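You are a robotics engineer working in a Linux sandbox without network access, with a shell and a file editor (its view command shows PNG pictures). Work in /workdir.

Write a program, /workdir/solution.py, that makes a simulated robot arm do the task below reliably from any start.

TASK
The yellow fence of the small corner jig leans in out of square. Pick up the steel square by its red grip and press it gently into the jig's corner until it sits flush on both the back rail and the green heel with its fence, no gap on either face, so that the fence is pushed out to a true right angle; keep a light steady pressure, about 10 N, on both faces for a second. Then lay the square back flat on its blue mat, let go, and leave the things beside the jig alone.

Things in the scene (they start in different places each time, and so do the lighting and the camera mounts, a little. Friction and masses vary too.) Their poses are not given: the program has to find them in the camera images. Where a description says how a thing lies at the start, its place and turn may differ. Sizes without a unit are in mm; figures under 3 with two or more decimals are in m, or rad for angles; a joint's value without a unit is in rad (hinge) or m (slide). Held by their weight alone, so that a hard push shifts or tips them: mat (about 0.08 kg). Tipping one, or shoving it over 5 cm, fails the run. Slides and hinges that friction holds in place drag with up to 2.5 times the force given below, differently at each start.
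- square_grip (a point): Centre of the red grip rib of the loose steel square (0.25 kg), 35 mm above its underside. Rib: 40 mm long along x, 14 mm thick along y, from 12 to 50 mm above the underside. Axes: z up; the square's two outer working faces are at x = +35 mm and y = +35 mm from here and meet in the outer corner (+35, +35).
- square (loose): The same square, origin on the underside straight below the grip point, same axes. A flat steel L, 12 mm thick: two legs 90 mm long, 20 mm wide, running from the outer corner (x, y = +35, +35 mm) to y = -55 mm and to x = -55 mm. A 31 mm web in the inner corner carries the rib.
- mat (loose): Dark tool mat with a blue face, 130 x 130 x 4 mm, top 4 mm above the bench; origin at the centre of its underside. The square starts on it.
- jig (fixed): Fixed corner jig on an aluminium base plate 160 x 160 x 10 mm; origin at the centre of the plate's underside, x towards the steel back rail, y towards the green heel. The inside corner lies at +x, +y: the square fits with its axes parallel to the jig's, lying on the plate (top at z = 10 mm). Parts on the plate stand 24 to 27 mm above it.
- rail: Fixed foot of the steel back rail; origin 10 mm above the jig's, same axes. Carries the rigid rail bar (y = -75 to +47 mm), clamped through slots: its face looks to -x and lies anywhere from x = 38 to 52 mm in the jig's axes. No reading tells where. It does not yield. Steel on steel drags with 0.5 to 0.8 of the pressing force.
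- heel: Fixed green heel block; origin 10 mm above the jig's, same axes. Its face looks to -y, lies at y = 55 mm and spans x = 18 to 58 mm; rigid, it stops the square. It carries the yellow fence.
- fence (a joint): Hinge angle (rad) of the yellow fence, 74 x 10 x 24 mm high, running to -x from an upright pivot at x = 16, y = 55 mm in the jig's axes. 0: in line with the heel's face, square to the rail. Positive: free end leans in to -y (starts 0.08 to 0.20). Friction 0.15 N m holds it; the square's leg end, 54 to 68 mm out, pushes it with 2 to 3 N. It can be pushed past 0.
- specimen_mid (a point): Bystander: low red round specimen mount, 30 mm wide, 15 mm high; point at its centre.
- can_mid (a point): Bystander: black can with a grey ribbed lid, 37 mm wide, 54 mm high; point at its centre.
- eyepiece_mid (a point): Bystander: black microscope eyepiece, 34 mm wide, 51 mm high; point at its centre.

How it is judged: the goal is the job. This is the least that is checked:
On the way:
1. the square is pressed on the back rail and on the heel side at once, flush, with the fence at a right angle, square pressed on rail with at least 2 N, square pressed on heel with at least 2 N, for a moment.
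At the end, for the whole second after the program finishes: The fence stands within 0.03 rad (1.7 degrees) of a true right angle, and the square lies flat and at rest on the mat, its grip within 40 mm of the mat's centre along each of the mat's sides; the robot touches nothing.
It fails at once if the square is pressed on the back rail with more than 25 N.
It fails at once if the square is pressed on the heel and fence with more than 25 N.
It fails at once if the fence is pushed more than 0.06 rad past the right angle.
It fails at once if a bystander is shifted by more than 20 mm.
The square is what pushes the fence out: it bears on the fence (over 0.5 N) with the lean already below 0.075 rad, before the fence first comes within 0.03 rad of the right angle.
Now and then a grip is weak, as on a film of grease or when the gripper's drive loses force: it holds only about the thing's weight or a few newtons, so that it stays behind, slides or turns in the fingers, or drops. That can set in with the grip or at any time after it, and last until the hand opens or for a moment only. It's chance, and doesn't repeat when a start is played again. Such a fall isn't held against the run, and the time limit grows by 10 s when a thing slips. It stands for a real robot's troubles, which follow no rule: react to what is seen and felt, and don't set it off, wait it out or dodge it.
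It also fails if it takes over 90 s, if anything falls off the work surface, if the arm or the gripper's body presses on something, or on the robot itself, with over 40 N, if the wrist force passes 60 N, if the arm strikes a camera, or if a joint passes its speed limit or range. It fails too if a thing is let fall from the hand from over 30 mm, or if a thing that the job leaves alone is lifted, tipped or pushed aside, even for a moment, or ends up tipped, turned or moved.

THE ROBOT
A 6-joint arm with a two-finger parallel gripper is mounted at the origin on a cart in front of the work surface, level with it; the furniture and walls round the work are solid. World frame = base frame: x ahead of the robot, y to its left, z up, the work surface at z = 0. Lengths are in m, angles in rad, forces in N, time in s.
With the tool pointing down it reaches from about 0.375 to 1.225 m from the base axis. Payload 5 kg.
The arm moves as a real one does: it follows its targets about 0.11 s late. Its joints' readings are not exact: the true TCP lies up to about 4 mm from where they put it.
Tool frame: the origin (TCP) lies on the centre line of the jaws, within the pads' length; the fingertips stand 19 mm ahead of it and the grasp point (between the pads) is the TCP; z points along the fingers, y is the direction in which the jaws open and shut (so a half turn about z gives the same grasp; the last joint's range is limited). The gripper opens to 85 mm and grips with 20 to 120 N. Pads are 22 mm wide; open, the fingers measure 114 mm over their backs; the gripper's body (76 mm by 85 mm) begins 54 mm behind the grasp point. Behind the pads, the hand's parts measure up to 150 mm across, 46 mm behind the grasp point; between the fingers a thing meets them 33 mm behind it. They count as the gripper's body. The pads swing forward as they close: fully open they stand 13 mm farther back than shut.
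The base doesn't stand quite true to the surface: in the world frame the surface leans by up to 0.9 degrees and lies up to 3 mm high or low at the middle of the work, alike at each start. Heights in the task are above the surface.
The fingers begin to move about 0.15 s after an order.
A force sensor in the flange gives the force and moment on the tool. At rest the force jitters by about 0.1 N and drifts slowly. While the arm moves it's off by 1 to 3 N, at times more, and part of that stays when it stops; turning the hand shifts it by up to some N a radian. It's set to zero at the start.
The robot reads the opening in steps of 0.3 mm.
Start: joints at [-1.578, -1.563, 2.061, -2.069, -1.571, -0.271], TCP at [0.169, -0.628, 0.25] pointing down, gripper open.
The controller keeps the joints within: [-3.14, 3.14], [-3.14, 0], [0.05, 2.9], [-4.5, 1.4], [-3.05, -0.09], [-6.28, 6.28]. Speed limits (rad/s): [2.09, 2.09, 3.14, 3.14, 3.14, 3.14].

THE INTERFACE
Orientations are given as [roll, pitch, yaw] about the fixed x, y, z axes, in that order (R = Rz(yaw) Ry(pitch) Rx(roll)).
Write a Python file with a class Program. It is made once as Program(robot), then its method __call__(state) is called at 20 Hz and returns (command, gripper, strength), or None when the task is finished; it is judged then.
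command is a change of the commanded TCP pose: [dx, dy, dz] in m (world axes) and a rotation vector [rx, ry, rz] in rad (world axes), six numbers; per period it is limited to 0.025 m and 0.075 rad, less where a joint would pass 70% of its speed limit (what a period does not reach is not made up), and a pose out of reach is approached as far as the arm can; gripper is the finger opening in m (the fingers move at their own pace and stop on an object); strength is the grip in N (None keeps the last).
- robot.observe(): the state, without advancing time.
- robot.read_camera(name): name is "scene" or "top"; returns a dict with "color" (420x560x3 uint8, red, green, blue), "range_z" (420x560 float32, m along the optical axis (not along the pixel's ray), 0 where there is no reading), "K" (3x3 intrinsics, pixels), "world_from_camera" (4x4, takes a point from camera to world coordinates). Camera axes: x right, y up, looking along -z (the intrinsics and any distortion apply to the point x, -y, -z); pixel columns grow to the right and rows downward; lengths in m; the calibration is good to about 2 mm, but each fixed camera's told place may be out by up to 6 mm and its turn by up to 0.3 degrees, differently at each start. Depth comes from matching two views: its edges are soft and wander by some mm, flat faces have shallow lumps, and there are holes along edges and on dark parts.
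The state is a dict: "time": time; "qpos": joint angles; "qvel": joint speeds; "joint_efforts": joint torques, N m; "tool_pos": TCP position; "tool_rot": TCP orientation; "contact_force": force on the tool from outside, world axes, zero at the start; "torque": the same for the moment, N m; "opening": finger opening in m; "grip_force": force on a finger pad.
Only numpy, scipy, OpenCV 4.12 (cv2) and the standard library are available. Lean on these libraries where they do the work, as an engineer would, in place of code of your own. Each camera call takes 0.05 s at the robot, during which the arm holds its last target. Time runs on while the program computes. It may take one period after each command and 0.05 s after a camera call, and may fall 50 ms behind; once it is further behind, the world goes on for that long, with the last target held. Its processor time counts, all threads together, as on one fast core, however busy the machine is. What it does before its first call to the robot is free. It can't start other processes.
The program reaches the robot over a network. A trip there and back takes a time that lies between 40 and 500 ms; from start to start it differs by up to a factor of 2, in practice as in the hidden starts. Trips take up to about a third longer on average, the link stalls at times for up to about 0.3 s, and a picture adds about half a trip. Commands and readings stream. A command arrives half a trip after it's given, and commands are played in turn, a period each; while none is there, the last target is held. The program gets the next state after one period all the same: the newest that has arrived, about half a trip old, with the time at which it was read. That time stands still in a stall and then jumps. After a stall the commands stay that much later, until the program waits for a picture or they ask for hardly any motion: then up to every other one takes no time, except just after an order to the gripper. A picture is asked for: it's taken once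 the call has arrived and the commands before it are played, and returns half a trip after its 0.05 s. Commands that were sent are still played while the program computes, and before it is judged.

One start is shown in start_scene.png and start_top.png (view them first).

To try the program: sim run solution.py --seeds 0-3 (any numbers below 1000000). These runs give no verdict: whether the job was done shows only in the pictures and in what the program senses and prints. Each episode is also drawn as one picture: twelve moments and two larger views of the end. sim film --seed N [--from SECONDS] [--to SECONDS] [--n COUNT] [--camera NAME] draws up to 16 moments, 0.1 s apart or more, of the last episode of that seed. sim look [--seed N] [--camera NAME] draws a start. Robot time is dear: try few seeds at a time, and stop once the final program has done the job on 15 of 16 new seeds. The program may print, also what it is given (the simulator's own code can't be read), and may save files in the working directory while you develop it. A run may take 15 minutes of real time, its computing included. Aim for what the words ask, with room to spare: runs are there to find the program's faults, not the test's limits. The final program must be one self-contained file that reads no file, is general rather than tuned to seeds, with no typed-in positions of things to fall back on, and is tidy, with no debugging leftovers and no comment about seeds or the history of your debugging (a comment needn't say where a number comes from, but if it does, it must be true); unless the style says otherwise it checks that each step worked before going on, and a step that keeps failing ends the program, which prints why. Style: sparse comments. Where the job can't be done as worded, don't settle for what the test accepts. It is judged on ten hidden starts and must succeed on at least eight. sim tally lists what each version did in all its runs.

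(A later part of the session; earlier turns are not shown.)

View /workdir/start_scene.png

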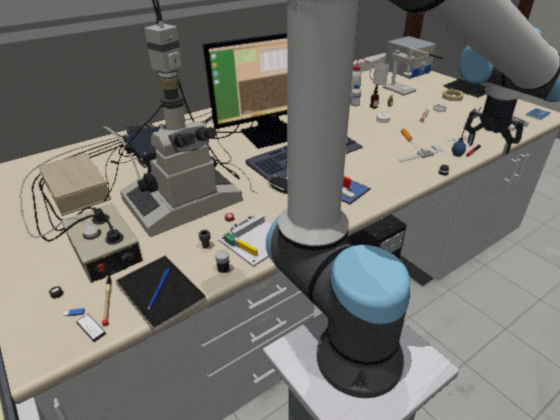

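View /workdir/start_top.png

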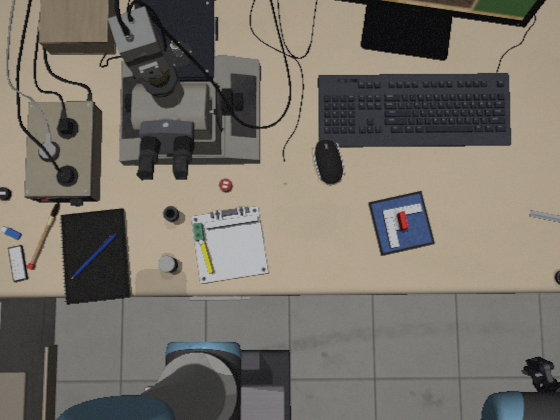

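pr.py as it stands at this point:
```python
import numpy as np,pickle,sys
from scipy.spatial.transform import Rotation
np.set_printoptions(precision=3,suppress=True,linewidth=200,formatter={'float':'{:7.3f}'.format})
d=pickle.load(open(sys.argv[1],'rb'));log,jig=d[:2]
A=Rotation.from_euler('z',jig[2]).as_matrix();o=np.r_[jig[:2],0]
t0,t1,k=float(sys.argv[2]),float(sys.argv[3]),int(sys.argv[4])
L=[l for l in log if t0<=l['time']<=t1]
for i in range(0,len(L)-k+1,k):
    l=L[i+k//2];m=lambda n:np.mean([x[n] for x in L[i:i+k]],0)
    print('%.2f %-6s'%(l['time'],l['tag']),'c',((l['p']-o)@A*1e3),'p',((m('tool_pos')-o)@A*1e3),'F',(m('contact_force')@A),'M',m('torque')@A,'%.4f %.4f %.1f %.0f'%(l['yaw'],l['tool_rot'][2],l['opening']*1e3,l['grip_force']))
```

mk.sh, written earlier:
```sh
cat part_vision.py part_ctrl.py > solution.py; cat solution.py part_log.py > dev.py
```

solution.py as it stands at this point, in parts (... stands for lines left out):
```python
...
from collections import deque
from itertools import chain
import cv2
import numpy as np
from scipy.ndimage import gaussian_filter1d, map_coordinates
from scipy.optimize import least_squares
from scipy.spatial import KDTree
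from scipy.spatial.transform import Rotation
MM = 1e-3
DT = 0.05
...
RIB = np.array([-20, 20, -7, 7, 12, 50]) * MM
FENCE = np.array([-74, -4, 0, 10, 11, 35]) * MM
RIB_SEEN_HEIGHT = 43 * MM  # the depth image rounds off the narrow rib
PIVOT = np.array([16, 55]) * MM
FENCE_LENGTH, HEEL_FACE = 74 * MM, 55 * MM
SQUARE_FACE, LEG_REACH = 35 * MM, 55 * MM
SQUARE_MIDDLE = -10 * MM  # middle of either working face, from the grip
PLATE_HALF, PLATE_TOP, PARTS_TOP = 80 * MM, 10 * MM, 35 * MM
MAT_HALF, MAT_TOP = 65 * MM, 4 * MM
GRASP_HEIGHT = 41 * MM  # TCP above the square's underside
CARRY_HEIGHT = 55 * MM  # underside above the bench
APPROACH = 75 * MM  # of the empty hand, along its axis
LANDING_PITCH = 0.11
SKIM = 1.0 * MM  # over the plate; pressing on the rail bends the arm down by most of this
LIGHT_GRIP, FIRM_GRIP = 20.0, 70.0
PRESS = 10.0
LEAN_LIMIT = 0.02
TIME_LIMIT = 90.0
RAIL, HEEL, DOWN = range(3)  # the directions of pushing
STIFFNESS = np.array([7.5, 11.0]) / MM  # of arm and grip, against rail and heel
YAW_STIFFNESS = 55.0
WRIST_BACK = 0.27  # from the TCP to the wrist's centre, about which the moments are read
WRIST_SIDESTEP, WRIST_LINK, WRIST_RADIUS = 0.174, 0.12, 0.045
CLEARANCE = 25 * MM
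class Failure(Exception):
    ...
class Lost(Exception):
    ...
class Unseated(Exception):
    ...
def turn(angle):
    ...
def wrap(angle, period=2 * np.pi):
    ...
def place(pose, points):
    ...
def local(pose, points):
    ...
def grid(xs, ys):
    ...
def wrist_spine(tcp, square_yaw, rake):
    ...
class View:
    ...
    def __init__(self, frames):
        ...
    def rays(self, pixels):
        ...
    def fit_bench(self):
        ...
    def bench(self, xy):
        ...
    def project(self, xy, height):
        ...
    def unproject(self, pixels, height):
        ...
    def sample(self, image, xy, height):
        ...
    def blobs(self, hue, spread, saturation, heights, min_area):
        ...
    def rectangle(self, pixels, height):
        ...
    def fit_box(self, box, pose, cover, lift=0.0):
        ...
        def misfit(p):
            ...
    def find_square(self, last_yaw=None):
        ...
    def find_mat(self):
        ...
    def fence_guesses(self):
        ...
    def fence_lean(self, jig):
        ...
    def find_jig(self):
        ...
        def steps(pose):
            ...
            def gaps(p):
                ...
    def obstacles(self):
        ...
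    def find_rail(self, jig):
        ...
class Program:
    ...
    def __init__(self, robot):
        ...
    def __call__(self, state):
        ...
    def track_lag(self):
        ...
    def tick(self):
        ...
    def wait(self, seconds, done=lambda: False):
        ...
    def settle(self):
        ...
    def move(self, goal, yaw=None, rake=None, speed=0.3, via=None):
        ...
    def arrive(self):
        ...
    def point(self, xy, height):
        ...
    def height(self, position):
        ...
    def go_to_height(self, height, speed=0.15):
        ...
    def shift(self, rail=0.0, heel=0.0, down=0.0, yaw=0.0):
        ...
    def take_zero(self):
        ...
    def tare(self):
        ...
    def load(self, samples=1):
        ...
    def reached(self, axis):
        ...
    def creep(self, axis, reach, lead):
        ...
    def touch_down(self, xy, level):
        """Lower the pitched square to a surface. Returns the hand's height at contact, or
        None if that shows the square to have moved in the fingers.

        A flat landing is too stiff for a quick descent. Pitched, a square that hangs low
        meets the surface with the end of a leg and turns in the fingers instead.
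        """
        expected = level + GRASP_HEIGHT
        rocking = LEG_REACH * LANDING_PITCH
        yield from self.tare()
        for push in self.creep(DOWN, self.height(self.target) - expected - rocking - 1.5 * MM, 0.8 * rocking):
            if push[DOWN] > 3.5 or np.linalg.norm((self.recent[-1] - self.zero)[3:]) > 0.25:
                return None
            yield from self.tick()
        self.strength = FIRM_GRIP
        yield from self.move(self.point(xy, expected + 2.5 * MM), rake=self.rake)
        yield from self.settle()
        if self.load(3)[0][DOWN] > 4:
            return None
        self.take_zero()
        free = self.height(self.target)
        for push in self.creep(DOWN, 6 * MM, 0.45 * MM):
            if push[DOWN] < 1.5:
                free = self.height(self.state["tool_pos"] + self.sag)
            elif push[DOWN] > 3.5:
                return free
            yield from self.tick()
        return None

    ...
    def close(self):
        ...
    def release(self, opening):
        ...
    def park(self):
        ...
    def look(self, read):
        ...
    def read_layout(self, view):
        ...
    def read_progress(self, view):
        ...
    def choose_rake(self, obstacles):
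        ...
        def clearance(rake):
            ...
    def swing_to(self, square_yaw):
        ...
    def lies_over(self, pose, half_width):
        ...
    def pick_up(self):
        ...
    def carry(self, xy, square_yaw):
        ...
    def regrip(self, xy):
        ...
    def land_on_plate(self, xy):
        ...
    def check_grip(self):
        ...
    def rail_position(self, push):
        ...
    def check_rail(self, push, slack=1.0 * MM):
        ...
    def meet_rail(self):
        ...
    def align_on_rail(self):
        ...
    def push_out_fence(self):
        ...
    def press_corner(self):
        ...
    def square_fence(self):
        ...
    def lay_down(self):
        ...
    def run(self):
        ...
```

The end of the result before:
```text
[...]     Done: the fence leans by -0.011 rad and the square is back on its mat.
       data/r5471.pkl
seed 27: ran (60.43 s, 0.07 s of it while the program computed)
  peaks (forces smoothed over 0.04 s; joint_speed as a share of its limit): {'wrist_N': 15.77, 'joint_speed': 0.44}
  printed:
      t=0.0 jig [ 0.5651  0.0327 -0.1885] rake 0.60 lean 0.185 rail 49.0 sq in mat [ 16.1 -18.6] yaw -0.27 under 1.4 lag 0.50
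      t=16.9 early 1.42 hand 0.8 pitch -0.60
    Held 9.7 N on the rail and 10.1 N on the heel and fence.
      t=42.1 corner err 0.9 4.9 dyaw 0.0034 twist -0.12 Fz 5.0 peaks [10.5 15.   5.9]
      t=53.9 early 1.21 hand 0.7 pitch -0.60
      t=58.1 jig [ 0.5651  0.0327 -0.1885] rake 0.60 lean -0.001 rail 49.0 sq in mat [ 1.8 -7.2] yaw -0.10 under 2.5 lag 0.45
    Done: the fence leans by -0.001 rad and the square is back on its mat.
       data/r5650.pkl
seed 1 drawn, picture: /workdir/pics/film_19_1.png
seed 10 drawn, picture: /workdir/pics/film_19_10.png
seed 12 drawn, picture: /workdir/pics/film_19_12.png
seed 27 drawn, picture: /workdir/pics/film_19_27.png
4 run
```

```bash
cd /workdir; python3 pl.py data/r6073.pkl 0 66; python3 pr.py data/r6073.pkl 14 43 6 | cut -c1-170; python3 pr.py data/r5471.pkl 23 39 6| cut -c1-170
```

View /workdir/a.png

View /workdir/pics/film_19_10.png

```text
14.18 touch_down c [-10.857  -4.700  57.718] p [-11.021  -4.670  58.713] F [  3.239  -3.265  -2.770] M [ -0.005   1.877   0.174] -0.0999 -0.0999 13.6 23
14.47 touch_down c [-10.404  -4.700  57.195] p [-11.015  -4.672  57.539] F [  3.144  -2.881  -2.696] M [ -0.003   1.865   0.166] -0.0999 -0.0999 13.6 23
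14.75 touch_down c [ -6.953  -4.693  53.210] p [-10.864  -4.676  57.214] F [  3.054  -2.919  -2.885] M [ -0.001   1.871   0.167] -0.0999 -0.0999 13.1 72
15.08 touch_down c [ -6.500  -4.692  52.686] p [ -8.332  -4.688  54.335] F [  3.154  -3.141  -2.990] M [  0.005   1.712   0.168] -0.0999 -0.1000 13.1 72
15.38 touch_down c [ -6.500  -4.692  52.686] p [ -6.632  -4.665  52.697] F [  2.812  -3.107  -2.930] M [  0.007   1.617   0.158] -0.0999 -0.0998 13.1 72
15.67 touch_down c [ -6.498  -4.692  52.206] p [ -6.672  -4.653  52.505] F [  2.825  -3.054  -3.008] M [  0.009   1.619   0.161] -0.0999 -0.0999 13.1 72
15.97 touch_down c [ -6.497  -4.693  51.897] p [ -6.675  -4.657  52.246] F [  2.821  -3.382  -2.699] M [  0.011   1.618   0.164] -0.0999 -0.0999 13.1 72
16.27 touch_down c [ -6.496  -4.693  51.617] p [ -6.674  -4.658  51.890] F [  2.670  -3.238  -2.749] M [  0.008   1.622   0.164] -0.0999 -0.0999 13.1 72
16.57 touch_down c [ -6.494  -4.693  51.247] p [ -6.672  -4.660  51.523] F [  2.896  -3.153  -2.763] M [  0.007   1.619   0.163] -0.0999 -0.0999 13.1 72
16.88 touch_down c [ -6.493  -4.693  50.856] p [ -6.671  -4.662  51.171] F [  2.789  -3.175  -2.760] M [  0.004   1.628   0.164] -0.0999 -0.0999 13.1 72
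17.18 touch_down c [ -6.491  -4.693  50.526] p [ -6.670  -4.656  50.828] F [  2.580  -3.263  -2.608] M [  0.003   1.628   0.166] -0.0999 -0.0999 13.1 72
17.48 touch_down c [ -6.490  -4.693  50.190] p [ -6.666  -4.661  50.480] F [  2.804  -3.235  -2.558] M [  0.010   1.626   0.166] -0.0999 -0.0999 13.1 72
17.76 touch_down c [ -6.489  -4.693  49.868] p [ -6.664  -4.661  50.139] F [  2.647  -3.289  -2.789] M [  0.009   1.623   0.168] -0.0999 -0.0999 13.1 72
18.07 touch_down c [ -6.487  -4.693  49.491] p [ -6.667  -4.658  49.781] F [  2.819  -3.366  -2.793] M [  0.009   1.622   0.167] -0.0999 -0.0999 13.1 72
18.38 touch_down c [ -6.485  -4.693  49.127] p [ -6.664  -4.661  49.431] F [  2.865  -3.276  -2.670] M [  0.008   1.626   0.168] -0.0999 -0.0999 13.1 72
18.66 touch_down c [ -6.484  -4.693  48.796] p [ -6.663  -4.659  49.087] F [  2.732  -3.414  -2.860] M [  0.008   1.625   0.167] -0.0999 -0.0999 13.1 72
18.97 touch_down c [ -6.483  -4.693  48.448] p [ -6.660  -4.658  48.742] F [  2.614  -3.334  -2.931] M [  0.007   1.625   0.164] -0.0999 -0.0999 13.1 72
19.27 touch_down c [ -6.481  -4.693  48.090] p [ -6.657  -4.659  48.388] F [  2.720  -3.375  -2.795] M [  0.006   1.625   0.165] -0.0999 -0.0999 13.1 72
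19.57 touch_down c [ -6.480  -4.693  47.748] p [ -6.659  -4.659  48.030] F [  2.557  -3.416  -2.705] M [  0.005   1.627   0.167] -0.0999 -0.0999 13.1 72
19.88 touch_down c [ -6.478  -4.693  47.376] p [ -6.656  -4.658  47.689] F [  2.496  -3.376  -2.643] M [  0.007   1.627   0.164] -0.0999 -0.0999 13.1 72
20.18 touch_down c [ -6.477  -4.694  47.151] p [ -6.600  -4.667  47.405] F [  2.281  -3.356  -0.687] M [  0.043   1.506   0.168] -0.0999 -0.0999 13.1 73
20.48 meet_rail c [ -6.477  -4.694  48.627] p [ -6.476  -4.686  47.272] F [  1.608  -3.369   2.633] M [  0.111   1.327   0.184] -0.0999 -0.0998 13.1 73
20.78 meet_rail c [ -6.477  -4.694  48.627] p [ -6.608  -4.667  48.031] F [  2.713  -3.300  -2.629] M [  0.027   1.601   0.167] -0.0999 -0.0999 13.1 72
21.07 meet_rail c [ -6.477  -4.694  48.627] p [ -6.649  -4.660  48.443] F [  2.700  -3.443  -2.930] M [  0.013   1.618   0.167] -0.0999 -0.0999 13.1 72
21.36 meet_rail c [ -5.073  -4.694  48.633] p [ -6.536  -4.660  48.436] F [  2.701  -3.386  -3.020] M [  0.015   1.623   0.166] -0.0999 -0.0999 13.1 72
21.68 meet_rail c [ -3.778  -4.694  48.638] p [ -5.364  -4.661  48.449] F [  2.759  -3.270  -3.067] M [  0.011   1.614   0.169] -0.0999 -0.0999 13.1 72
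21.98 meet_rail c [ -2.591  -4.694  48.643] p [ -4.318  -4.662  48.451] F [  2.638  -3.445  -3.210] M [  0.016   1.610   0.166] -0.0999 -0.0999 13.1 72
22.27 meet_rail c [ -1.672  -4.694  48.647] p [ -3.320  -4.659  48.451] F [  2.732  -3.366  -2.997] M [  0.014   1.616   0.165] -0.0999 -0.0999 13.1 72
22.57 meet_rail c [ -0.714  -4.694  48.651] p [ -2.288  -4.661  48.456] F [  2.594  -3.282  -2.989] M [  0.014   1.615   0.164] -0.0999 -0.0999 13.1 72
22.88 meet_rail c [  0.346  -4.694  48.655] p [ -1.260  -4.659  48.460] F [  2.597  -3.270  -3.034] M [  0.016   1.613   0.159] -0.0999 -0.0999 13.1 72
23.15 meet_rail c [  1.355  -4.694  48.659] p [ -0.196  -4.660  48.466] F [  2.378  -3.325  -2.995] M [  0.017   1.611   0.154] -0.0999 -0.0999 13.1 72
23.48 meet_rail c [  2.511  -4.694  48.664] p [  0.794  -4.662  48.467] F [  2.477  -3.359  -3.230] M [  0.017   1.612   0.161] -0.0999 -0.0999 13.1 72
23.77 meet_rail c [  3.467  -4.694  48.668] p [  1.825  -4.660  48.473] F [  2.591  -3.211  -3.149] M [  0.021   1.610   0.162] -0.0999 -0.0999 13.1 72
24.07 meet_rail c [  4.397  -4.694  48.671] p [  2.822  -4.659  48.475] F [  2.662  -3.174  -3.154] M [  0.018   1.612   0.161] -0.0999 -0.0999 13.1 72
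24.37 meet_rail c [  5.445  -4.694  48.676] p [  3.897  -4.658  48.478] F [  2.649  -3.235  -3.179] M [  0.017   1.612   0.162] -0.0999 -0.0999 13.1 72
24.68 meet_rail c [  6.566  -4.694  48.680] p [  4.956  -4.658  48.483] F [  2.747  -3.133  -2.840] M [  0.010   1.616   0.158] -0.0999 -0.0999 13.1 72
24.98 meet_rail c [  7.609  -4.694  48.684] p [  5.968  -4.658  48.486] F [  2.659  -3.119  -2.954] M [  0.011   1.617   0.154] -0.0999 -0.0999 13.1 72
25.28 meet_rail c [  8.658  -4.694  48.689] p [  7.013  -4.661  48.488] F [  2.609  -3.191  -3.183] M [  0.015   1.608   0.157] -0.0999 -0.0999 13.1 72
25.58 meet_rail c [  9.669  -4.694  48.693] p [  8.059  -4.658  48.493] F [  2.564  -3.157  -3.137] M [  0.018   1.612   0.160] -0.0999 -0.0999 13.1 72
25.88 align_on_rail c [ 10.129  -4.694  48.695] p [  8.771  -4.594  48.264] F [ -2.867  -3.779  -2.414] M [ -0.071   2.832   0.229] -0.0999 -0.1000 13.1 73
26.18 align_on_rail c [ 10.129  -4.694  48.695] p [  8.985  -4.478  47.889] F [ -7.957  -3.815  -1.835] M [ -0.136   4.052   0.296] -0.0999 -0.1001 13.1 73
26.48 align_on_rail c [ 10.129  -4.694  48.695] p [  9.001  -4.444  47.846] F [ -8.399  -3.779  -1.612] M [ -0.085   4.126   0.336] -0.0999 -0.1001 13.1 73
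26.76 align_on_rail c [  9.792  -4.694  48.693] p [  8.997  -4.468  47.857] F [ -7.449  -3.833  -2.203] M [ -0.111   3.979   0.276] -0.0936 -0.1001 13.1 73
27.06 align_on_rail c [  9.792  -4.694  48.693] p [  8.956  -4.536  47.979] F [ -3.701  -3.370  -3.947] M [  0.005   3.357  -0.013] -0.0936 -0.0941 13.1 73
27.37 align_on_rail c [ 10.026  -4.694  48.694] p [  8.954  -4.538  47.990] F [ -3.729  -3.354  -3.767] M [ -0.005   3.346  -0.051] -0.0962 -0.0939 13.1 73
27.67 align_on_rail c [ 10.026  -4.694  48.694] p [  8.977  -4.484  47.942] F [ -7.180  -3.516  -1.718] M [ -0.031   3.780   0.102] -0.0962 -0.0961 13.1 73
27.98 align_on_rail c [  8.988  -4.694  48.690] p [  8.990  -4.456  47.917] F [ -7.580  -3.297  -1.275] M [  0.033   3.858   0.204] -0.0938 -0.0964 13.1 73
28.27 align_on_rail c [  8.988  -4.694  48.690] p [  8.894  -4.507  48.021] F [ -3.320  -3.255  -2.867] M [  0.065   3.072   0.165] -0.0938 -0.0958 13.1 73
28.58 align_on_rail c [  8.988  -4.694  48.690] p [  8.676  -4.630  48.376] F [  1.473  -3.080  -3.327] M [  0.023   1.975   0.099] -0.0938 -0.0939 13.1 73
28.88 push_out_fence c [  9.013  -3.349  48.690] p [  8.672  -4.637  48.388] F [  1.520  -3.284  -3.462] M [  0.019   1.974   0.096] -0.0938 -0.0939 13.1 73
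29.17 push_out_fence c [  9.043  -2.304  48.690] p [  8.665  -3.771  48.382] F [  1.178  -3.711  -3.282] M [ -0.070   2.046   0.028] -0.0938 -0.0939 13.1 73
29.48 push_out_fence c [  9.052  -1.466  48.690] p [  8.680  -2.833  48.366] F [  0.945  -3.871  -3.011] M [ -0.083   2.109   0.009] -0.0938 -0.0939 13.1 73
29.78 push_out_fence c [  9.055  -0.558  48.689] p [  8.676  -1.845  48.351] F [  0.574  -3.908  -2.992] M [ -0.087   2.139   0.004] -0.0938 -0.0939 13.1 73
30.08 push_out_fence c [  9.051   0.567  48.689] p [  8.678  -0.763  48.351] F [  0.741  -3.987  -3.001] M [ -0.091   2.162   0.000] -0.0938 -0.0939 13.1 73
30.38 push_out_fence c [  9.050   1.623  48.689] p [  8.675   0.274  48.347] F [  0.911  -4.218  -3.109] M [ -0.092   2.172   0.007] -0.0938 -0.0939 13.1 73
30.68 push_out_fence c [  9.046   2.668  48.689] p [  8.668   1.306  48.343] F [  0.783  -4.024  -2.878] M [ -0.096   2.183  -0.001] -0.0938 -0.0939 13.1 73
30.98 push_out_fence c [  9.033   3.708  48.688] p [  8.655   2.332  48.336] F [  0.740  -3.916  -2.870] M [ -0.101   2.194  -0.006] -0.0938 -0.0939 13.1 73
31.27 push_out_fence c [  9.024   4.627  48.688] p [  8.647   3.325  48.337] F [  0.809  -3.764  -2.970] M [ -0.099   2.181  -0.007] -0.0938 -0.0939 13.1 73
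31.58 push_out_fence c [  9.023   5.663  48.688] p [  8.641   4.325  48.339] F [  0.805  -3.964  -3.133] M [ -0.093   2.177  -0.005] -0.0938 -0.0939 13.1 73
31.87 push_out_fence c [  9.018   6.643  48.688] p [  8.632   5.321  48.338] F [  0.881  -3.781  -3.117] M [ -0.091   2.184  -0.003] -0.0938 -0.0939 13.1 73
32.17 push_out_fence c [  9.016   7.671  48.688] p [  8.624   6.314  48.333] F [  1.018  -3.991  -3.282] M [ -0.090   2.186   0.002] -0.0938 -0.0939 13.1 73
32.48 push_out_fence c [  9.018   8.628  48.687] p [  8.621   7.311  48.334] F [  0.653  -4.190  -3.246] M [ -0.095   2.195  -0.007] -0.0938 -0.0939 13.1 73
32.68 push_out_fence c [  9.011   9.357  48.687] p [  8.615   8.243  48.329] F [  0.535  -4.004  -3.181] M [ -0.100   2.210  -0.014] -0.0938 -0.0939 13.1 73
33.08 push_out_fence c [  9.000  10.486  48.687] p [  8.610   9.209  48.327] F [  0.330  -4.375  -2.931] M [ -0.104   2.217  -0.013] -0.0938 -0.0939 13.1 73
33.38 push_out_fence c [  8.990  11.549  48.687] p [  8.606  10.214  48.329] F [  0.173  -4.381  -3.005] M [ -0.159   2.210  -0.040] -0.0938 -0.0939 13.1 73
33.67 push_out_fence c [  8.952  12.083  48.686] p [  8.608  10.962  48.338] F [ -0.432  -8.834  -2.599] M [ -1.266   2.435  -0.625] -0.0938 -0.0940 13.1 73
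33.98 push_out_fence c [  8.885  12.704  48.686] p [  8.574  11.623  48.332] F [ -0.516  -9.466  -2.504] M [ -1.397   2.496  -0.623] -0.0938 -0.0940 13.1 73
34.27 push_out_fence c [  8.825  13.373  48.686] p [  8.529  12.257  48.340] F [ -0.274  -9.506  -2.652] M [ -1.394   2.440  -0.575] -0.0938 -0.0940 13.1 73
34.58 push_out_fence c [  8.780  14.010  48.685] p [  8.483  12.877  48.346] F [ -0.034  -9.377  -2.854] M [ -1.381   2.368  -0.532] -0.0938 -0.0940 13.1 73
34.88 push_out_fence c [  8.755  14.616  48.685] p [  8.450  13.495  48.357] F [  0.323  -9.472  -3.083] M [ -1.368   2.312  -0.509] -0.0938 -0.0939 13.1 73
35.17 push_out_fence c [  8.731  15.240  48.685] p [  8.435  14.131  48.370] F [  0.379  -9.316  -2.944] M [ -1.369   2.286  -0.492] -0.0938 -0.0939 13.1 73
35.48 push_out_fence c [  8.710  15.871  48.685] p [  8.418  14.754  48.373] F [  0.466  -9.280  -2.887] M [ -1.367   2.257  -0.484] -0.0938 -0.0939 13.1 73
35.76 push_out_fence c [  8.692  16.477  48.684] p [  8.399  15.374  48.374] F [  0.795  -9.177  -2.975] M [ -1.358   2.239  -0.471] -0.0938 -0.0939 13.1 73
36.08 push_out_fence c [  8.681  17.150  48.684] p [  8.387  16.002  48.379] F [  0.570  -9.116  -3.005] M [ -1.357   2.229  -0.461] -0.0938 -0.0939 13.1 73
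36.38 push_out_fence c [  8.660  17.769  48.684] p [  8.374  16.639  48.379] F [  0.575  -9.079  -2.679] M [ -1.358   2.229  -0.453] -0.0938 -0.0939 13.1 73
36.67 push_out_fence c [  8.643  18.369  48.684] p [  8.363  17.256  48.385] F [  0.663  -9.085  -2.736] M [ -1.355   2.214  -0.442] -0.0938 -0.0939 13.1 73
36.98 push_out_fence c [  8.626  18.996  48.684] p [  8.353  17.869  48.390] F [  0.808  -9.173  -2.715] M [ -1.353   2.204  -0.429] -0.0938 -0.0939 13.1 73
37.27 push_out_fence c [  8.610  19.615  48.683] p [  8.333  18.514  48.389] F [  0.753  -9.042  -2.773] M [ -1.345   2.185  -0.427] -0.0938 -0.0939 13.1 73
37.58 push_out_fence c [  8.603  20.303  48.683] p [  8.321  19.145  48.390] F [  0.938  -8.955  -2.933] M [ -1.339   2.169  -0.416] -0.0938 -0.0939 13.1 73
37.88 push_out_fence c [  8.600  20.940  48.683] p [  8.308  19.780  48.390] F [  0.746  -8.787  -3.028] M [ -1.340   2.168  -0.421] -0.0938 -0.0939 13.1 73
38.16 push_out_fence c [  8.600  21.480  48.683] p [  8.305  20.402  48.389] F [  0.614  -9.241  -3.261] M [ -1.382   2.169  -0.457] -0.0938 -0.0939 13.1 73
38.48 push_out_fence c [  8.597  21.797  48.683] p [  8.339  20.837  48.413] F [  0.233 -13.165  -3.037] M [ -2.386   2.238  -1.170] -0.0938 -0.0940 13.1 73
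38.77 press_corner c [  8.597  21.812  48.683] p [  8.399  20.994  48.453] F [ -0.449 -17.174  -2.758] M [ -3.343   2.312  -1.832] -0.0938 -0.0942 13.1 73
39.08 press_corner c [  8.597  21.812  48.683] p [  8.406  21.035  48.458] F [ -0.404 -17.406  -2.700] M [ -3.409   2.311  -1.873] -0.0938 -0.0942 13.1 73
39.38 press_corner c [  9.453  21.552  48.686] p [  8.414  21.045  48.459] F [ -0.319 -17.248  -2.723] M [ -3.339   2.324  -1.835] -0.0938 -0.0942 13.1 73
39.67 press_corner c [  9.453  21.552  48.686] p [  8.702  20.951  48.246] F [ -6.321 -15.957  -0.013] M [ -2.980   3.417  -1.835] -0.0938 -0.0944 13.1 74
39.98 press_corner c [  9.488  21.406  48.687] p [  8.747  20.943  48.179] F [ -7.531 -16.009   0.532] M [ -3.016   3.593  -1.886] -0.0938 -0.0943 13.1 74
40.26 press_corner c [  9.488  21.406  48.687] p [  8.749  20.924  48.172] F [ -7.644 -15.215   0.693] M [ -2.834   3.596  -1.769] -0.0938 -0.0943 13.1 74
40.56 press_corner c [  9.488  21.406  48.687] p [  8.752  20.900  48.161] F [ -7.631 -14.262   0.498] M [ -2.620   3.588  -1.636] -0.0938 -0.0943 13.1 74
40.88 press_corner c [  9.488  21.406  48.687] p [  8.750  20.902  48.159] F [ -7.686 -14.278   0.625] M [ -2.620   3.586  -1.636] -0.0938 -0.0943 13.1 74
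41.17 press_corner c [  9.488  21.406  48.687] p [  8.750  20.902  48.159] F [ -7.676 -14.329   0.613] M [ -2.619   3.586  -1.636] -0.0938 -0.0943 13.1 74
41.48 press_corner c [  9.488  21.406  48.687] p [  8.749  20.904  48.161] F [ -7.573 -14.172   0.636] M [ -2.619   3.585  -1.633] -0.0938 -0.0943 13.1 74
41.77 press_corner c [  9.488  21.406  48.687] p [  8.749  20.904  48.161] F [ -7.532 -14.179   0.753] M [ -2.621   3.587  -1.637] -0.0938 -0.0943 13.1 74
42.08 -      c [  5.819  17.740  49.283] p [  8.740  20.891  48.161] F [ -6.812 -13.944  -0.082] M [ -2.522   3.509  -1.565] -0.0938 -0.0943 13.1 74
42.38 carry  c [ -2.520   9.407  51.290] p [  6.941  19.078  48.794] F [  2.974  -3.398  -3.334] M [ -0.041   1.631   0.139] -0.0938 -0.0938 13.1 72
42.67 carry  c [ -2.520   9.407  72.920] p [ -0.396  11.732  50.484] F [  3.040  -3.479  -3.624] M [ -0.015   1.654   0.151] -0.0938 -0.0938 13.1 72
23.18 meet_rail c [ -2.836  -0.108  51.767] p [ -4.473  -0.013  51.564] F [  1.423   2.544  -2.767] M [ -0.105   0.783  -0.012] -3.1177 -3.1170 12.8 73
23.48 meet_rail c [ -1.829  -0.108  51.771] p [ -3.484  -0.017  51.570] F [  1.430   2.483  -2.819] M [ -0.105   0.787  -0.013] -3.1177 -3.1170 12.8 73
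23.77 meet_rail c [ -0.910  -0.108  51.774] p [ -2.532  -0.013  51.571] F [  1.566   2.517  -3.048] M [ -0.105   0.792  -0.009] -3.1177 -3.1170 12.8 73
24.06 meet_rail c [  0.020  -0.108  51.778] p [ -1.570  -0.016  51.574] F [  1.750   2.821  -3.065] M [ -0.104   0.792  -0.008] -3.1177 -3.1170 12.8 73
24.38 meet_rail c [  1.070  -0.108  51.782] p [ -0.581  -0.015  51.579] F [  1.644   2.653  -3.191] M [ -0.111   0.795  -0.008] -3.1177 -3.1170 12.8 73
24.68 meet_rail c [  2.059  -0.108  51.786] p [  0.375  -0.015  51.581] F [  2.007   2.705  -2.663] M [ -0.119   0.801  -0.007] -3.1177 -3.1170 12.8 73
24.97 meet_rail c [  2.936  -0.108  51.789] p [  1.302  -0.012  51.586] F [  1.682   2.817  -2.917] M [ -0.120   0.804  -0.006] -3.1177 -3.1170 12.8 73
25.29 meet_rail c [  3.944  -0.108  51.793] p [  2.303  -0.015  51.590] F [  1.581   2.688  -3.047] M [ -0.106   0.807  -0.018] -3.1177 -3.1170 12.8 73
25.57 align_on_rail c [  4.320  -0.108  51.795] p [  2.914   0.070  51.348] F [ -3.469   2.496  -1.990] M [ -0.200   2.203  -0.109] -3.1177 -3.1171 12.8 74
25.89 align_on_rail c [  4.320  -0.108  51.795] p [  3.129   0.203  51.002] F [ -8.389   2.492  -1.118] M [ -0.302   3.559  -0.142] -3.1177 -3.1173 12.8 74
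26.15 align_on_rail c [  4.320  -0.108  51.795] p [  3.157   0.238  50.951] F [ -8.977   2.723  -0.813] M [ -0.230   3.677  -0.123] -3.1177 -3.1172 12.8 74
26.48 align_on_rail c [  3.248  -0.108  51.791] p [  3.144   0.226  50.959] F [ -8.082   2.624  -1.382] M [ -0.217   3.497  -0.117] -3.1173 -3.1172 12.8 74
26.77 align_on_rail c [  3.248  -0.108  51.791] p [  2.847   0.101  51.319] F [ -0.649   3.022  -2.926] M [ -0.089   1.504  -0.090] -3.1173 -3.1167 12.8 73
27.08 push_out_fence c [  3.252   1.251  51.786] p [  2.809   0.056  51.427] F [ -0.206   3.067  -3.026] M [ -0.083   1.346  -0.089] -3.1173 -3.1167 12.8 73
27.39 push_out_fence c [  3.261   1.587  51.785] p [  2.807   0.418  51.428] F [ -0.402   2.695  -3.027] M [ -0.175   1.404  -0.119] -3.1173 -3.1166 12.8 73
27.68 push_out_fence c [  3.254   2.627  51.782] p [  2.803   1.454  51.420] F [ -0.860   2.249  -2.778] M [ -0.240   1.483  -0.133] -3.1173 -3.1167 12.8 73
27.95 push_out_fence c [  3.244   3.729  51.778] p [  2.799   2.436  51.417] F [ -0.703   2.166  -2.888] M [ -0.232   1.493  -0.126] -3.1173 -3.1167 12.8 73
28.27 push_out_fence c [  3.233   4.606  51.775] p [  2.792   3.322  51.416] F [ -0.432   1.905  -2.653] M [ -0.236   1.493  -0.122] -3.1173 -3.1167 12.8 73
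28.57 push_out_fence c [  3.222   5.432  51.772] p [  2.785   4.268  51.415] F [ -0.342   1.961  -2.823] M [ -0.232   1.494  -0.114] -3.1173 -3.1167 12.8 73
28.88 push_out_fence c [  3.211   6.510  51.769] p [  2.773   5.236  51.411] F [ -0.209   1.921  -2.704] M [ -0.227   1.489  -0.106] -3.1173 -3.1167 12.8 73
29.18 push_out_fence c [  3.201   7.523  51.766] p [  2.768   6.172  51.413] F [ -0.180   1.923  -2.592] M [ -0.227   1.481  -0.108] -3.1173 -3.1167 12.8 73
29.48 push_out_fence c [  3.192   8.347  51.763] p [  2.760   7.089  51.413] F [ -0.405   1.994  -2.704] M [ -0.230   1.463  -0.115] -3.1173 -3.1167 12.8 73
29.78 push_out_fence c [  3.187   9.293  51.760] p [  2.750   8.060  51.409] F [ -0.163   1.949  -2.782] M [ -0.219   1.454  -0.113] -3.1173 -3.1167 12.8 73
30.07 push_out_fence c [  3.183  10.265  51.757] p [  2.743   8.990  51.406] F [ -0.111   1.915  -3.014] M [ -0.212   1.457  -0.107] -3.1173 -3.1167 12.8 73
30.38 push_out_fence c [  3.180  11.266  51.753] p [  2.737   9.962  51.403] F [ -0.361   1.728  -3.066] M [ -0.212   1.455  -0.110] -3.1173 -3.1167 12.8 73
30.68 push_out_fence c [  3.177  12.258  51.750] p [  2.730  10.970  51.396] F [ -0.363   2.027  -2.981] M [ -0.214   1.456  -0.116] -3.1173 -3.1167 12.8 73
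30.97 push_out_fence c [  3.174  13.170  51.747] p [  2.727  11.904  51.397] F [ -0.516   1.359  -3.151] M [ -0.428   1.502  -0.145] -3.1173 -3.1167 12.8 73
31.29 push_out_fence c [  3.132  13.618  51.746] p [  2.739  12.606  51.435] F [ -1.630  -3.297  -2.959] M [ -1.788   1.882  -0.388] -3.1173 -3.1168 12.8 73
31.57 push_out_fence c [  3.055  14.160  51.743] p [  2.722  13.150  51.444] F [ -1.945  -4.045  -2.710] M [ -1.950   1.960  -0.378] -3.1173 -3.1168 12.8 73
31.88 push_out_fence c [  2.989  14.729  51.741] p [  2.676  13.708  51.456] F [ -1.567  -4.174  -2.846] M [ -1.925   1.877  -0.330] -3.1173 -3.1168 12.8 73
32.17 push_out_fence c [  2.934  15.303  51.739] p [  2.628  14.292  51.473] F [ -1.249  -4.042  -2.461] M [ -1.916   1.784  -0.289] -3.1173 -3.1167 12.8 73
32.48 push_out_fence c [  2.890  15.869  51.737] p [  2.593  14.839  51.485] F [ -1.060  -3.910  -3.114] M [ -1.894   1.728  -0.254] -3.1173 -3.1167 12.8 73
32.77 push_out_fence c [  2.857  16.391  51.735] p [  2.567  15.271  51.491] F [ -0.871  -3.785  -3.287] M [ -1.877   1.686  -0.229] -3.1173 -3.1167 12.8 73
33.08 push_out_fence c [  2.827  16.866  51.734] p [  2.532  15.863  51.496] F [ -0.759  -3.963  -2.957] M [ -1.863   1.642  -0.199] -3.1173 -3.1167 12.8 73
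33.37 push_out_fence c [  2.803  17.437  51.732] p [  2.505  16.421  51.498] F [ -0.786  -3.927  -3.039] M [ -1.843   1.610  -0.180] -3.1173 -3.1167 12.8 73
33.69 push_out_fence c [  2.781  18.055  51.730] p [  2.480  17.005  51.495] F [ -0.425  -3.811  -3.257] M [ -1.837   1.597  -0.163] -3.1173 -3.1167 12.8 73
33.99 push_out_fence c [  2.763  18.618  51.728] p [  2.463  17.565  51.499] F [ -0.341  -3.942  -3.267] M [ -1.835   1.576  -0.151] -3.1173 -3.1167 12.8 73
34.27 push_out_fence c [  2.746  19.132  51.726] p [  2.455  18.098  51.505] F [ -0.331  -3.756  -3.013] M [ -1.839   1.554  -0.147] -3.1173 -3.1167 12.8 73
34.58 push_out_fence c [  2.731  19.698  51.724] p [  2.443  18.662  51.506] F [ -0.367  -3.928  -3.000] M [ -1.830   1.536  -0.142] -3.1173 -3.1166 12.8 73
34.88 push_out_fence c [  2.718  20.242  51.722] p [  2.429  19.209  51.506] F [ -0.252  -4.075  -3.027] M [ -1.873   1.531  -0.141] -3.1173 -3.1166 12.8 73
35.17 push_out_fence c [  2.699  20.475  51.722] p [  2.449  19.585  51.544] F [ -0.756  -7.800  -3.493] M [ -2.890   1.667  -0.430] -3.1173 -3.1168 12.8 73
35.46 press_corner c [  2.699  20.490  51.721] p [  2.495  19.739  51.613] F [ -1.195 -11.009  -3.497] M [ -3.889   1.832  -0.709] -3.1173 -3.1169 12.8 73
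35.78 press_corner c [  2.699  20.490  51.721] p [  2.500  19.785  51.625] F [ -1.118 -11.430  -3.621] M [ -3.959   1.802  -0.722] -3.1173 -3.1169 12.8 73
36.07 press_corner c [  3.529  20.260  51.725] p [  2.505  19.789  51.625] F [ -1.035 -11.286  -3.560] M [ -3.941   1.791  -0.718] -3.1173 -3.1169 12.8 73
36.33 press_corner c [  3.529  20.260  51.725] p [  2.692  19.776  51.560] F [ -4.052  -9.355  -1.734] M [ -3.506   2.541  -0.757] -3.1173 -3.1170 12.8 74
36.68 press_corner c [  3.529  20.260  51.725] p [  2.855  19.775  51.379] F [ -7.094  -8.914   0.318] M [ -3.338   3.291  -0.811] -3.1173 -3.1171 12.8 74
36.99 press_corner c [  3.529  20.260  51.725] p [  2.875  19.774  51.349] F [ -7.239  -8.859   0.618] M [ -3.329   3.387  -0.820] -3.1173 -3.1170 12.8 74
37.28 press_corner c [  3.529  20.260  51.725] p [  2.874  19.776  51.347] F [ -7.355  -8.867   0.763] M [ -3.329   3.393  -0.821] -3.1173 -3.1170 12.8 74
37.58 press_corner c [  3.529  20.260  51.725] p [  2.875  19.772  51.347] F [ -7.504  -9.112   0.693] M [ -3.327   3.389  -0.821] -3.1173 -3.1171 12.8 74
37.85 press_corner c [  3.529  20.260  51.725] p [  2.878  19.773  51.349] F [ -7.390  -8.980   0.737] M [ -3.327   3.389  -0.822] -3.1173 -3.1171 12.8 74
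38.18 -      c [ -1.808  14.930  52.611] p [  2.862  19.743  51.354] F [ -6.643  -8.649  -0.376] M [ -3.212   3.180  -0.787] -3.1173 -3.1170 12.8 74
38.49 carry  c [ -8.479   8.267  56.418] p [  0.854  17.803  51.892] F [  2.570   2.892  -2.724] M [ -0.069   0.757   0.016] -3.1173 -3.1166 12.8 73
38.78 carry  c [ -8.479   8.267  82.116] p [ -6.740  10.324  53.701] F [  1.783   2.702  -2.989] M [ -0.148   0.846  -0.003] -3.1173 -3.1166 12.8 73
```

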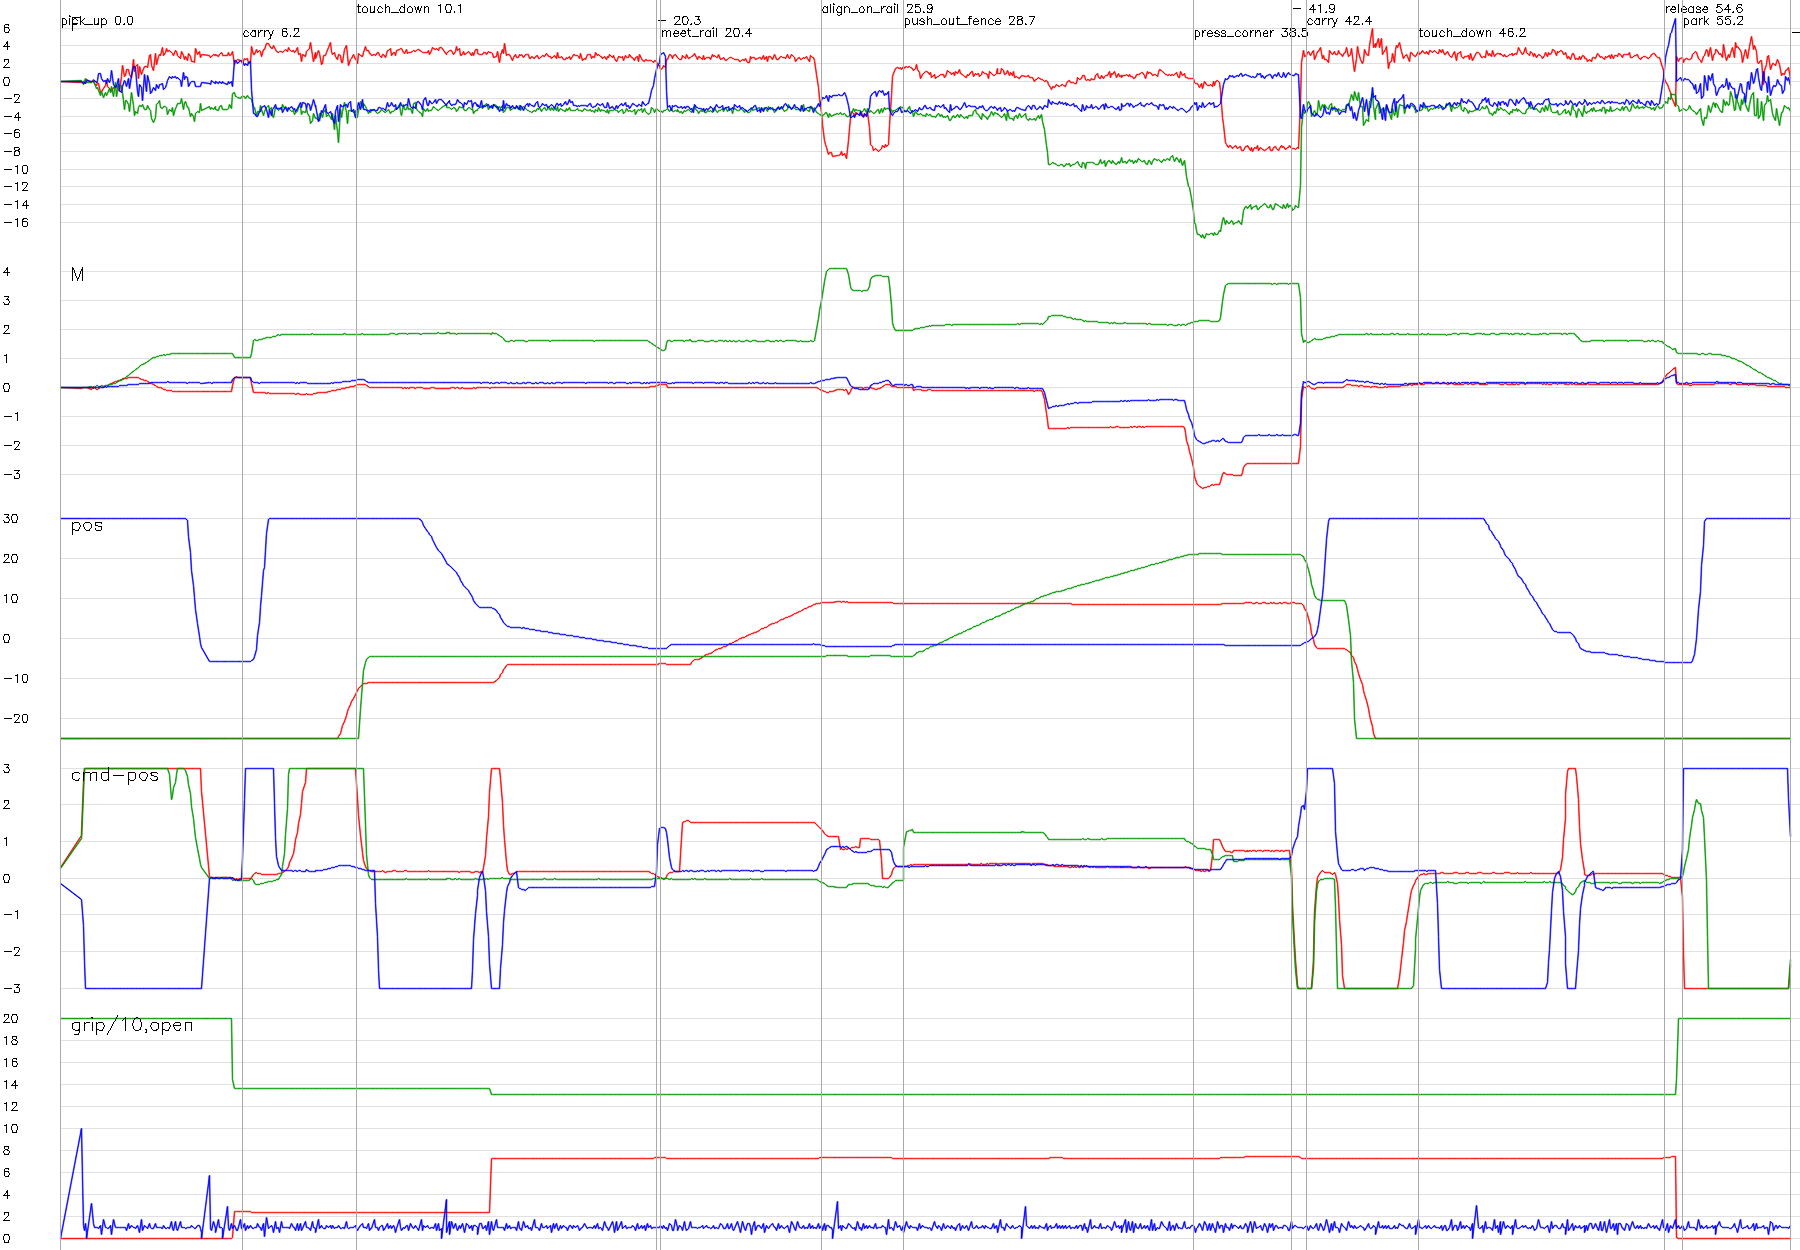

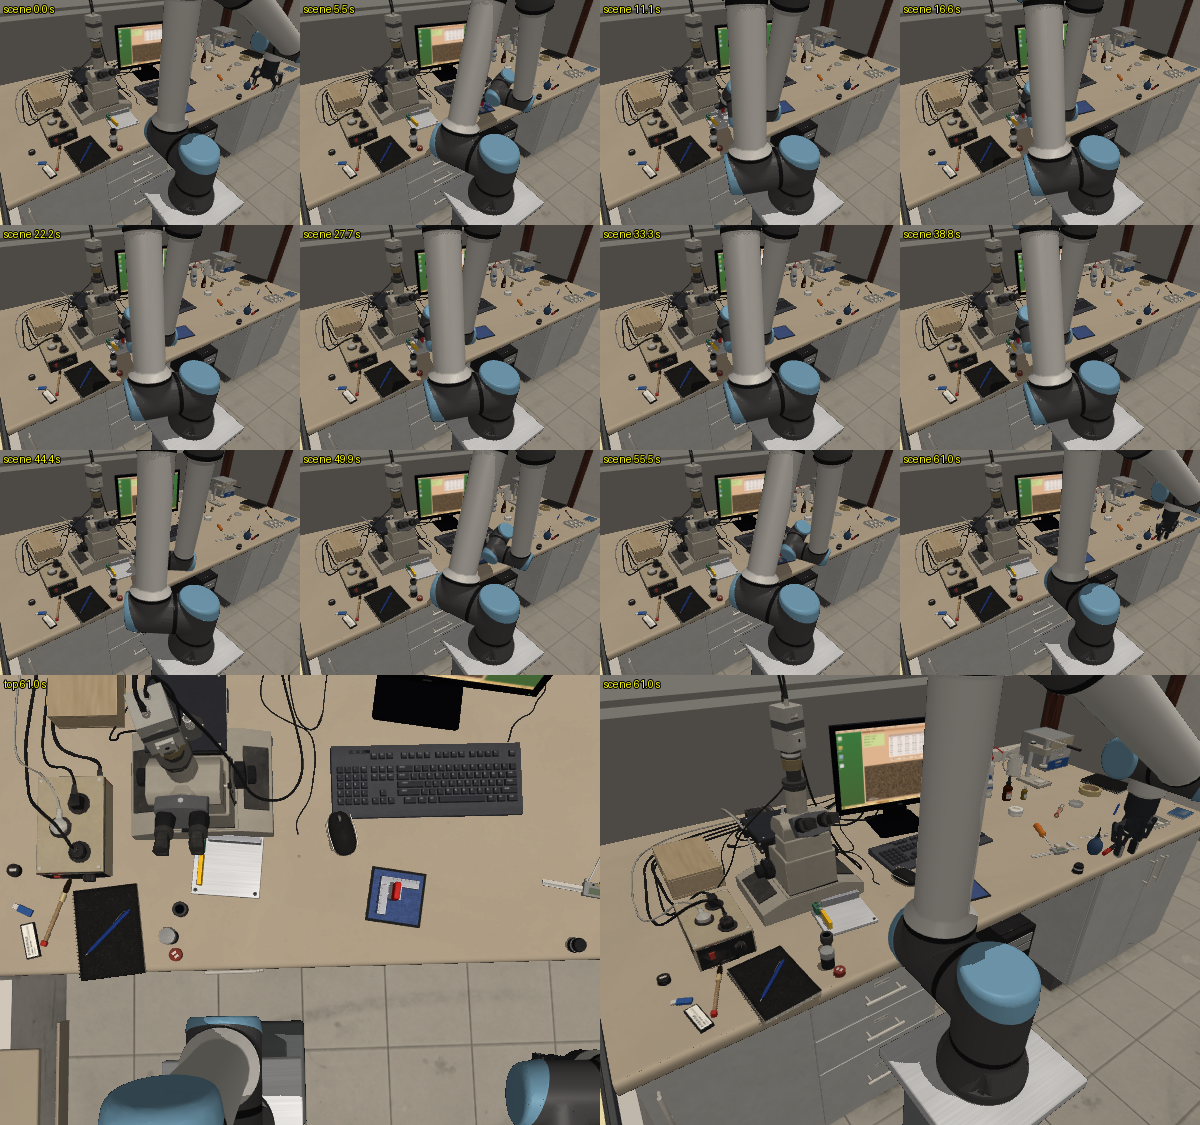

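```bash
cd /workdir; sed -i 's/self.creep(DOWN, 6 \* MM, 0.45/self.creep(DOWN, 8 * MM, 0.45/' part_ctrl.py; sh mk.sh
# A: square hangs 9 mm low at first landing; left behind in the jig after pressing
cat dev.py > injA.py; cat >> injA.py <<'E'
_Q=Program
class Program(_Q):
    n=0;m=0
    def close(s):
        s.n+=1
        if s.n==1:
            yield from s.shift(down=-.009); yield from s.settle()
        yield from super().close()
    def lay_down(s):
        s.m+=1
        if s.m==1:
            yield from s.release(.02); s.opening=0; yield from s.go_to_height(.1); s.holding=True; yield from s.wait(1)
        yield from super().lay_down()
E
# B: dropped across the plate's edge
cat dev.py > injB.py; cat >> injB.py <<'E'
_Q=Program
class Program(_Q):
    m=0
    def square_fence(s):
        s.m+=1
        if s.m==1:
            yield from s.carry(place(s.jig,[-.02,-.088]),s.jig[2]+.3); yield from s.go_to_height(.068); yield from s.settle()
            yield from s.release(.02); yield from s.go_to_height(.1); s.opening=0;  s.holding=True; yield from s.wait(2)
        yield from super().square_fence()
E
# C: firm grip, hanging 12 mm low at the mat
cat dev.py > injC.py; cat >> injC.py <<'E'
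_Q=Program
class Program(_Q):
    m=0
    def lay_down(s):
        s.m+=1
        if s.m==1:
            yield from s.release(.02); yield from s.shift(down=-.011); yield from s.settle(); yield from s.close(); s.strength=FIRM_GRIP
        yield from super().lay_down()
E
sim run injA.py --seeds 19 > A.txt & sim run injB.py --seeds 17 > B.txt & sim run injC.py --seeds 20 > C.txt; wait; cat A.txt B.txt C.txt
```

```text
seed 19: ran (48.98 s, 0.08 s of it while the program computed)
  peaks (forces smoothed over 0.04 s; joint_speed as a share of its limit): {'wrist_N': 20.43, 'joint_speed': 0.33}
  printed:
      t=0.0 jig [ 0.5685  0.0164 -0.04  ] rake 0.40 lean 0.157 rail 42.0 sq in mat [ -6.7 -14.3] yaw -0.19 under 2.6 lag 0.50
      t=12.5 early None hand 9.8 pitch -0.51
    Taking a new grip: the square met the plate at the wrong height.
    Held 9.2 N on the rail and 10.3 N on the heel and fence.
      t=33.7 corner err 3.7 -3.3 dyaw 0.0036 twist -0.09 Fz 3.4 peaks [10.  13.9  6.6]
      t=43.0 early None hand 10.3 pitch -0.51
    The square met the mat at the wrong height; the next look will tell how it lies.
      t=46.9 jig [ 0.5685  0.0164 -0.04  ] rake 0.40 lean 0.010 rail 42.0 sq in mat [ -4.1 -11.6] yaw -0.23 under 3.2 lag 0.35
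    Done: the fence leans by 0.010 rad and the square is back on its mat.
       data/r5685.pkl
seed 19 drawn, picture: /workdir/pics/film_22_19.png
1 run
seed 17: ran (68.27 s, 0.12 s of it while the program computed)
  peaks (forces smoothed over 0.04 s; joint_speed as a share of its limit): {'wrist_N': 16.87, 'joint_speed': 0.32}
  printed:
      t=0.0 jig [ 0.5428 -0.116   0.0616] rake 0.00 lean 0.203 rail 39.5 sq in mat [ 6.8 -4.7] yaw 0.01 under 5.0 lag 0.50
    Looking for the square again: the square left the fingers.
      t=12.6 jig [ 0.5428 -0.116   0.0616] rake 0.00 lean 0.202 rail 39.5 sq in mat [124.5 -87.7] yaw 0.33 under 5.0 lag 0.35
      t=31.4 early None hand -5.5 pitch 0.00
    Taking a new grip: the square met the plate at the wrong height.
    Held 10.0 N on the rail and 10.1 N on the heel and fence.
      t=52.3 corner err -0.3 0.6 dyaw 0.0007 twist -0.16 Fz 3.4 peaks [11.6 12.2  5.3]
      t=63.0 early 0.59 hand 0.1 pitch 0.00
      t=66.2 jig [ 0.5428 -0.116   0.0616] rake 0.00 lean 0.003 rail 39.5 sq in mat [ 6.  -6.7] yaw -0.06 under 4.9 lag 0.35
    Done: the fence leans by 0.003 rad and the square is back on its mat.
       data/r5428.pkl
seed 17 drawn, picture: /workdir/pics/film_21_17.png
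1 run
seed 20: ran (44.87 s, 0.07 s of it while the program computed)
  peaks (forces smoothed over 0.04 s; joint_speed as a share of its limit): {'wrist_N': 19.86, 'joint_speed': 0.29}
  printed:
      t=0.0 jig [ 0.4729 -0.0108  6.1464] rake 0.00 lean 0.091 rail 41.0 sq in mat [ 8.  -0.2] yaw 0.30 under 2.4 lag 0.50
      t=14.6 early 1.39 hand 0.8 pitch 0.00
    Held 9.2 N on the rail and 10.3 N on the heel and fence.
      t=30.5 corner err -4.1 10.0 dyaw -0.0028 twist -0.12 Fz 4.3 peaks [ 9.2 15.3  6.9]
      t=39.6 early None hand 15.2 pitch -0.11
    The square met the mat at the wrong height; the next look will tell how it lies.
      t=42.9 jig [ 0.4729 -0.0108  6.1464] rake 0.00 lean -0.000 rail 41.0 sq in mat [12.  -3.6] yaw 0.01 under 3.1 lag 0.35
    Done: the fence leans by -0.000 rad and the square is back on its mat.
       data/r4728.pkl
seed 20 drawn, picture: /workdir/pics/film_20_20.png
1 run
```

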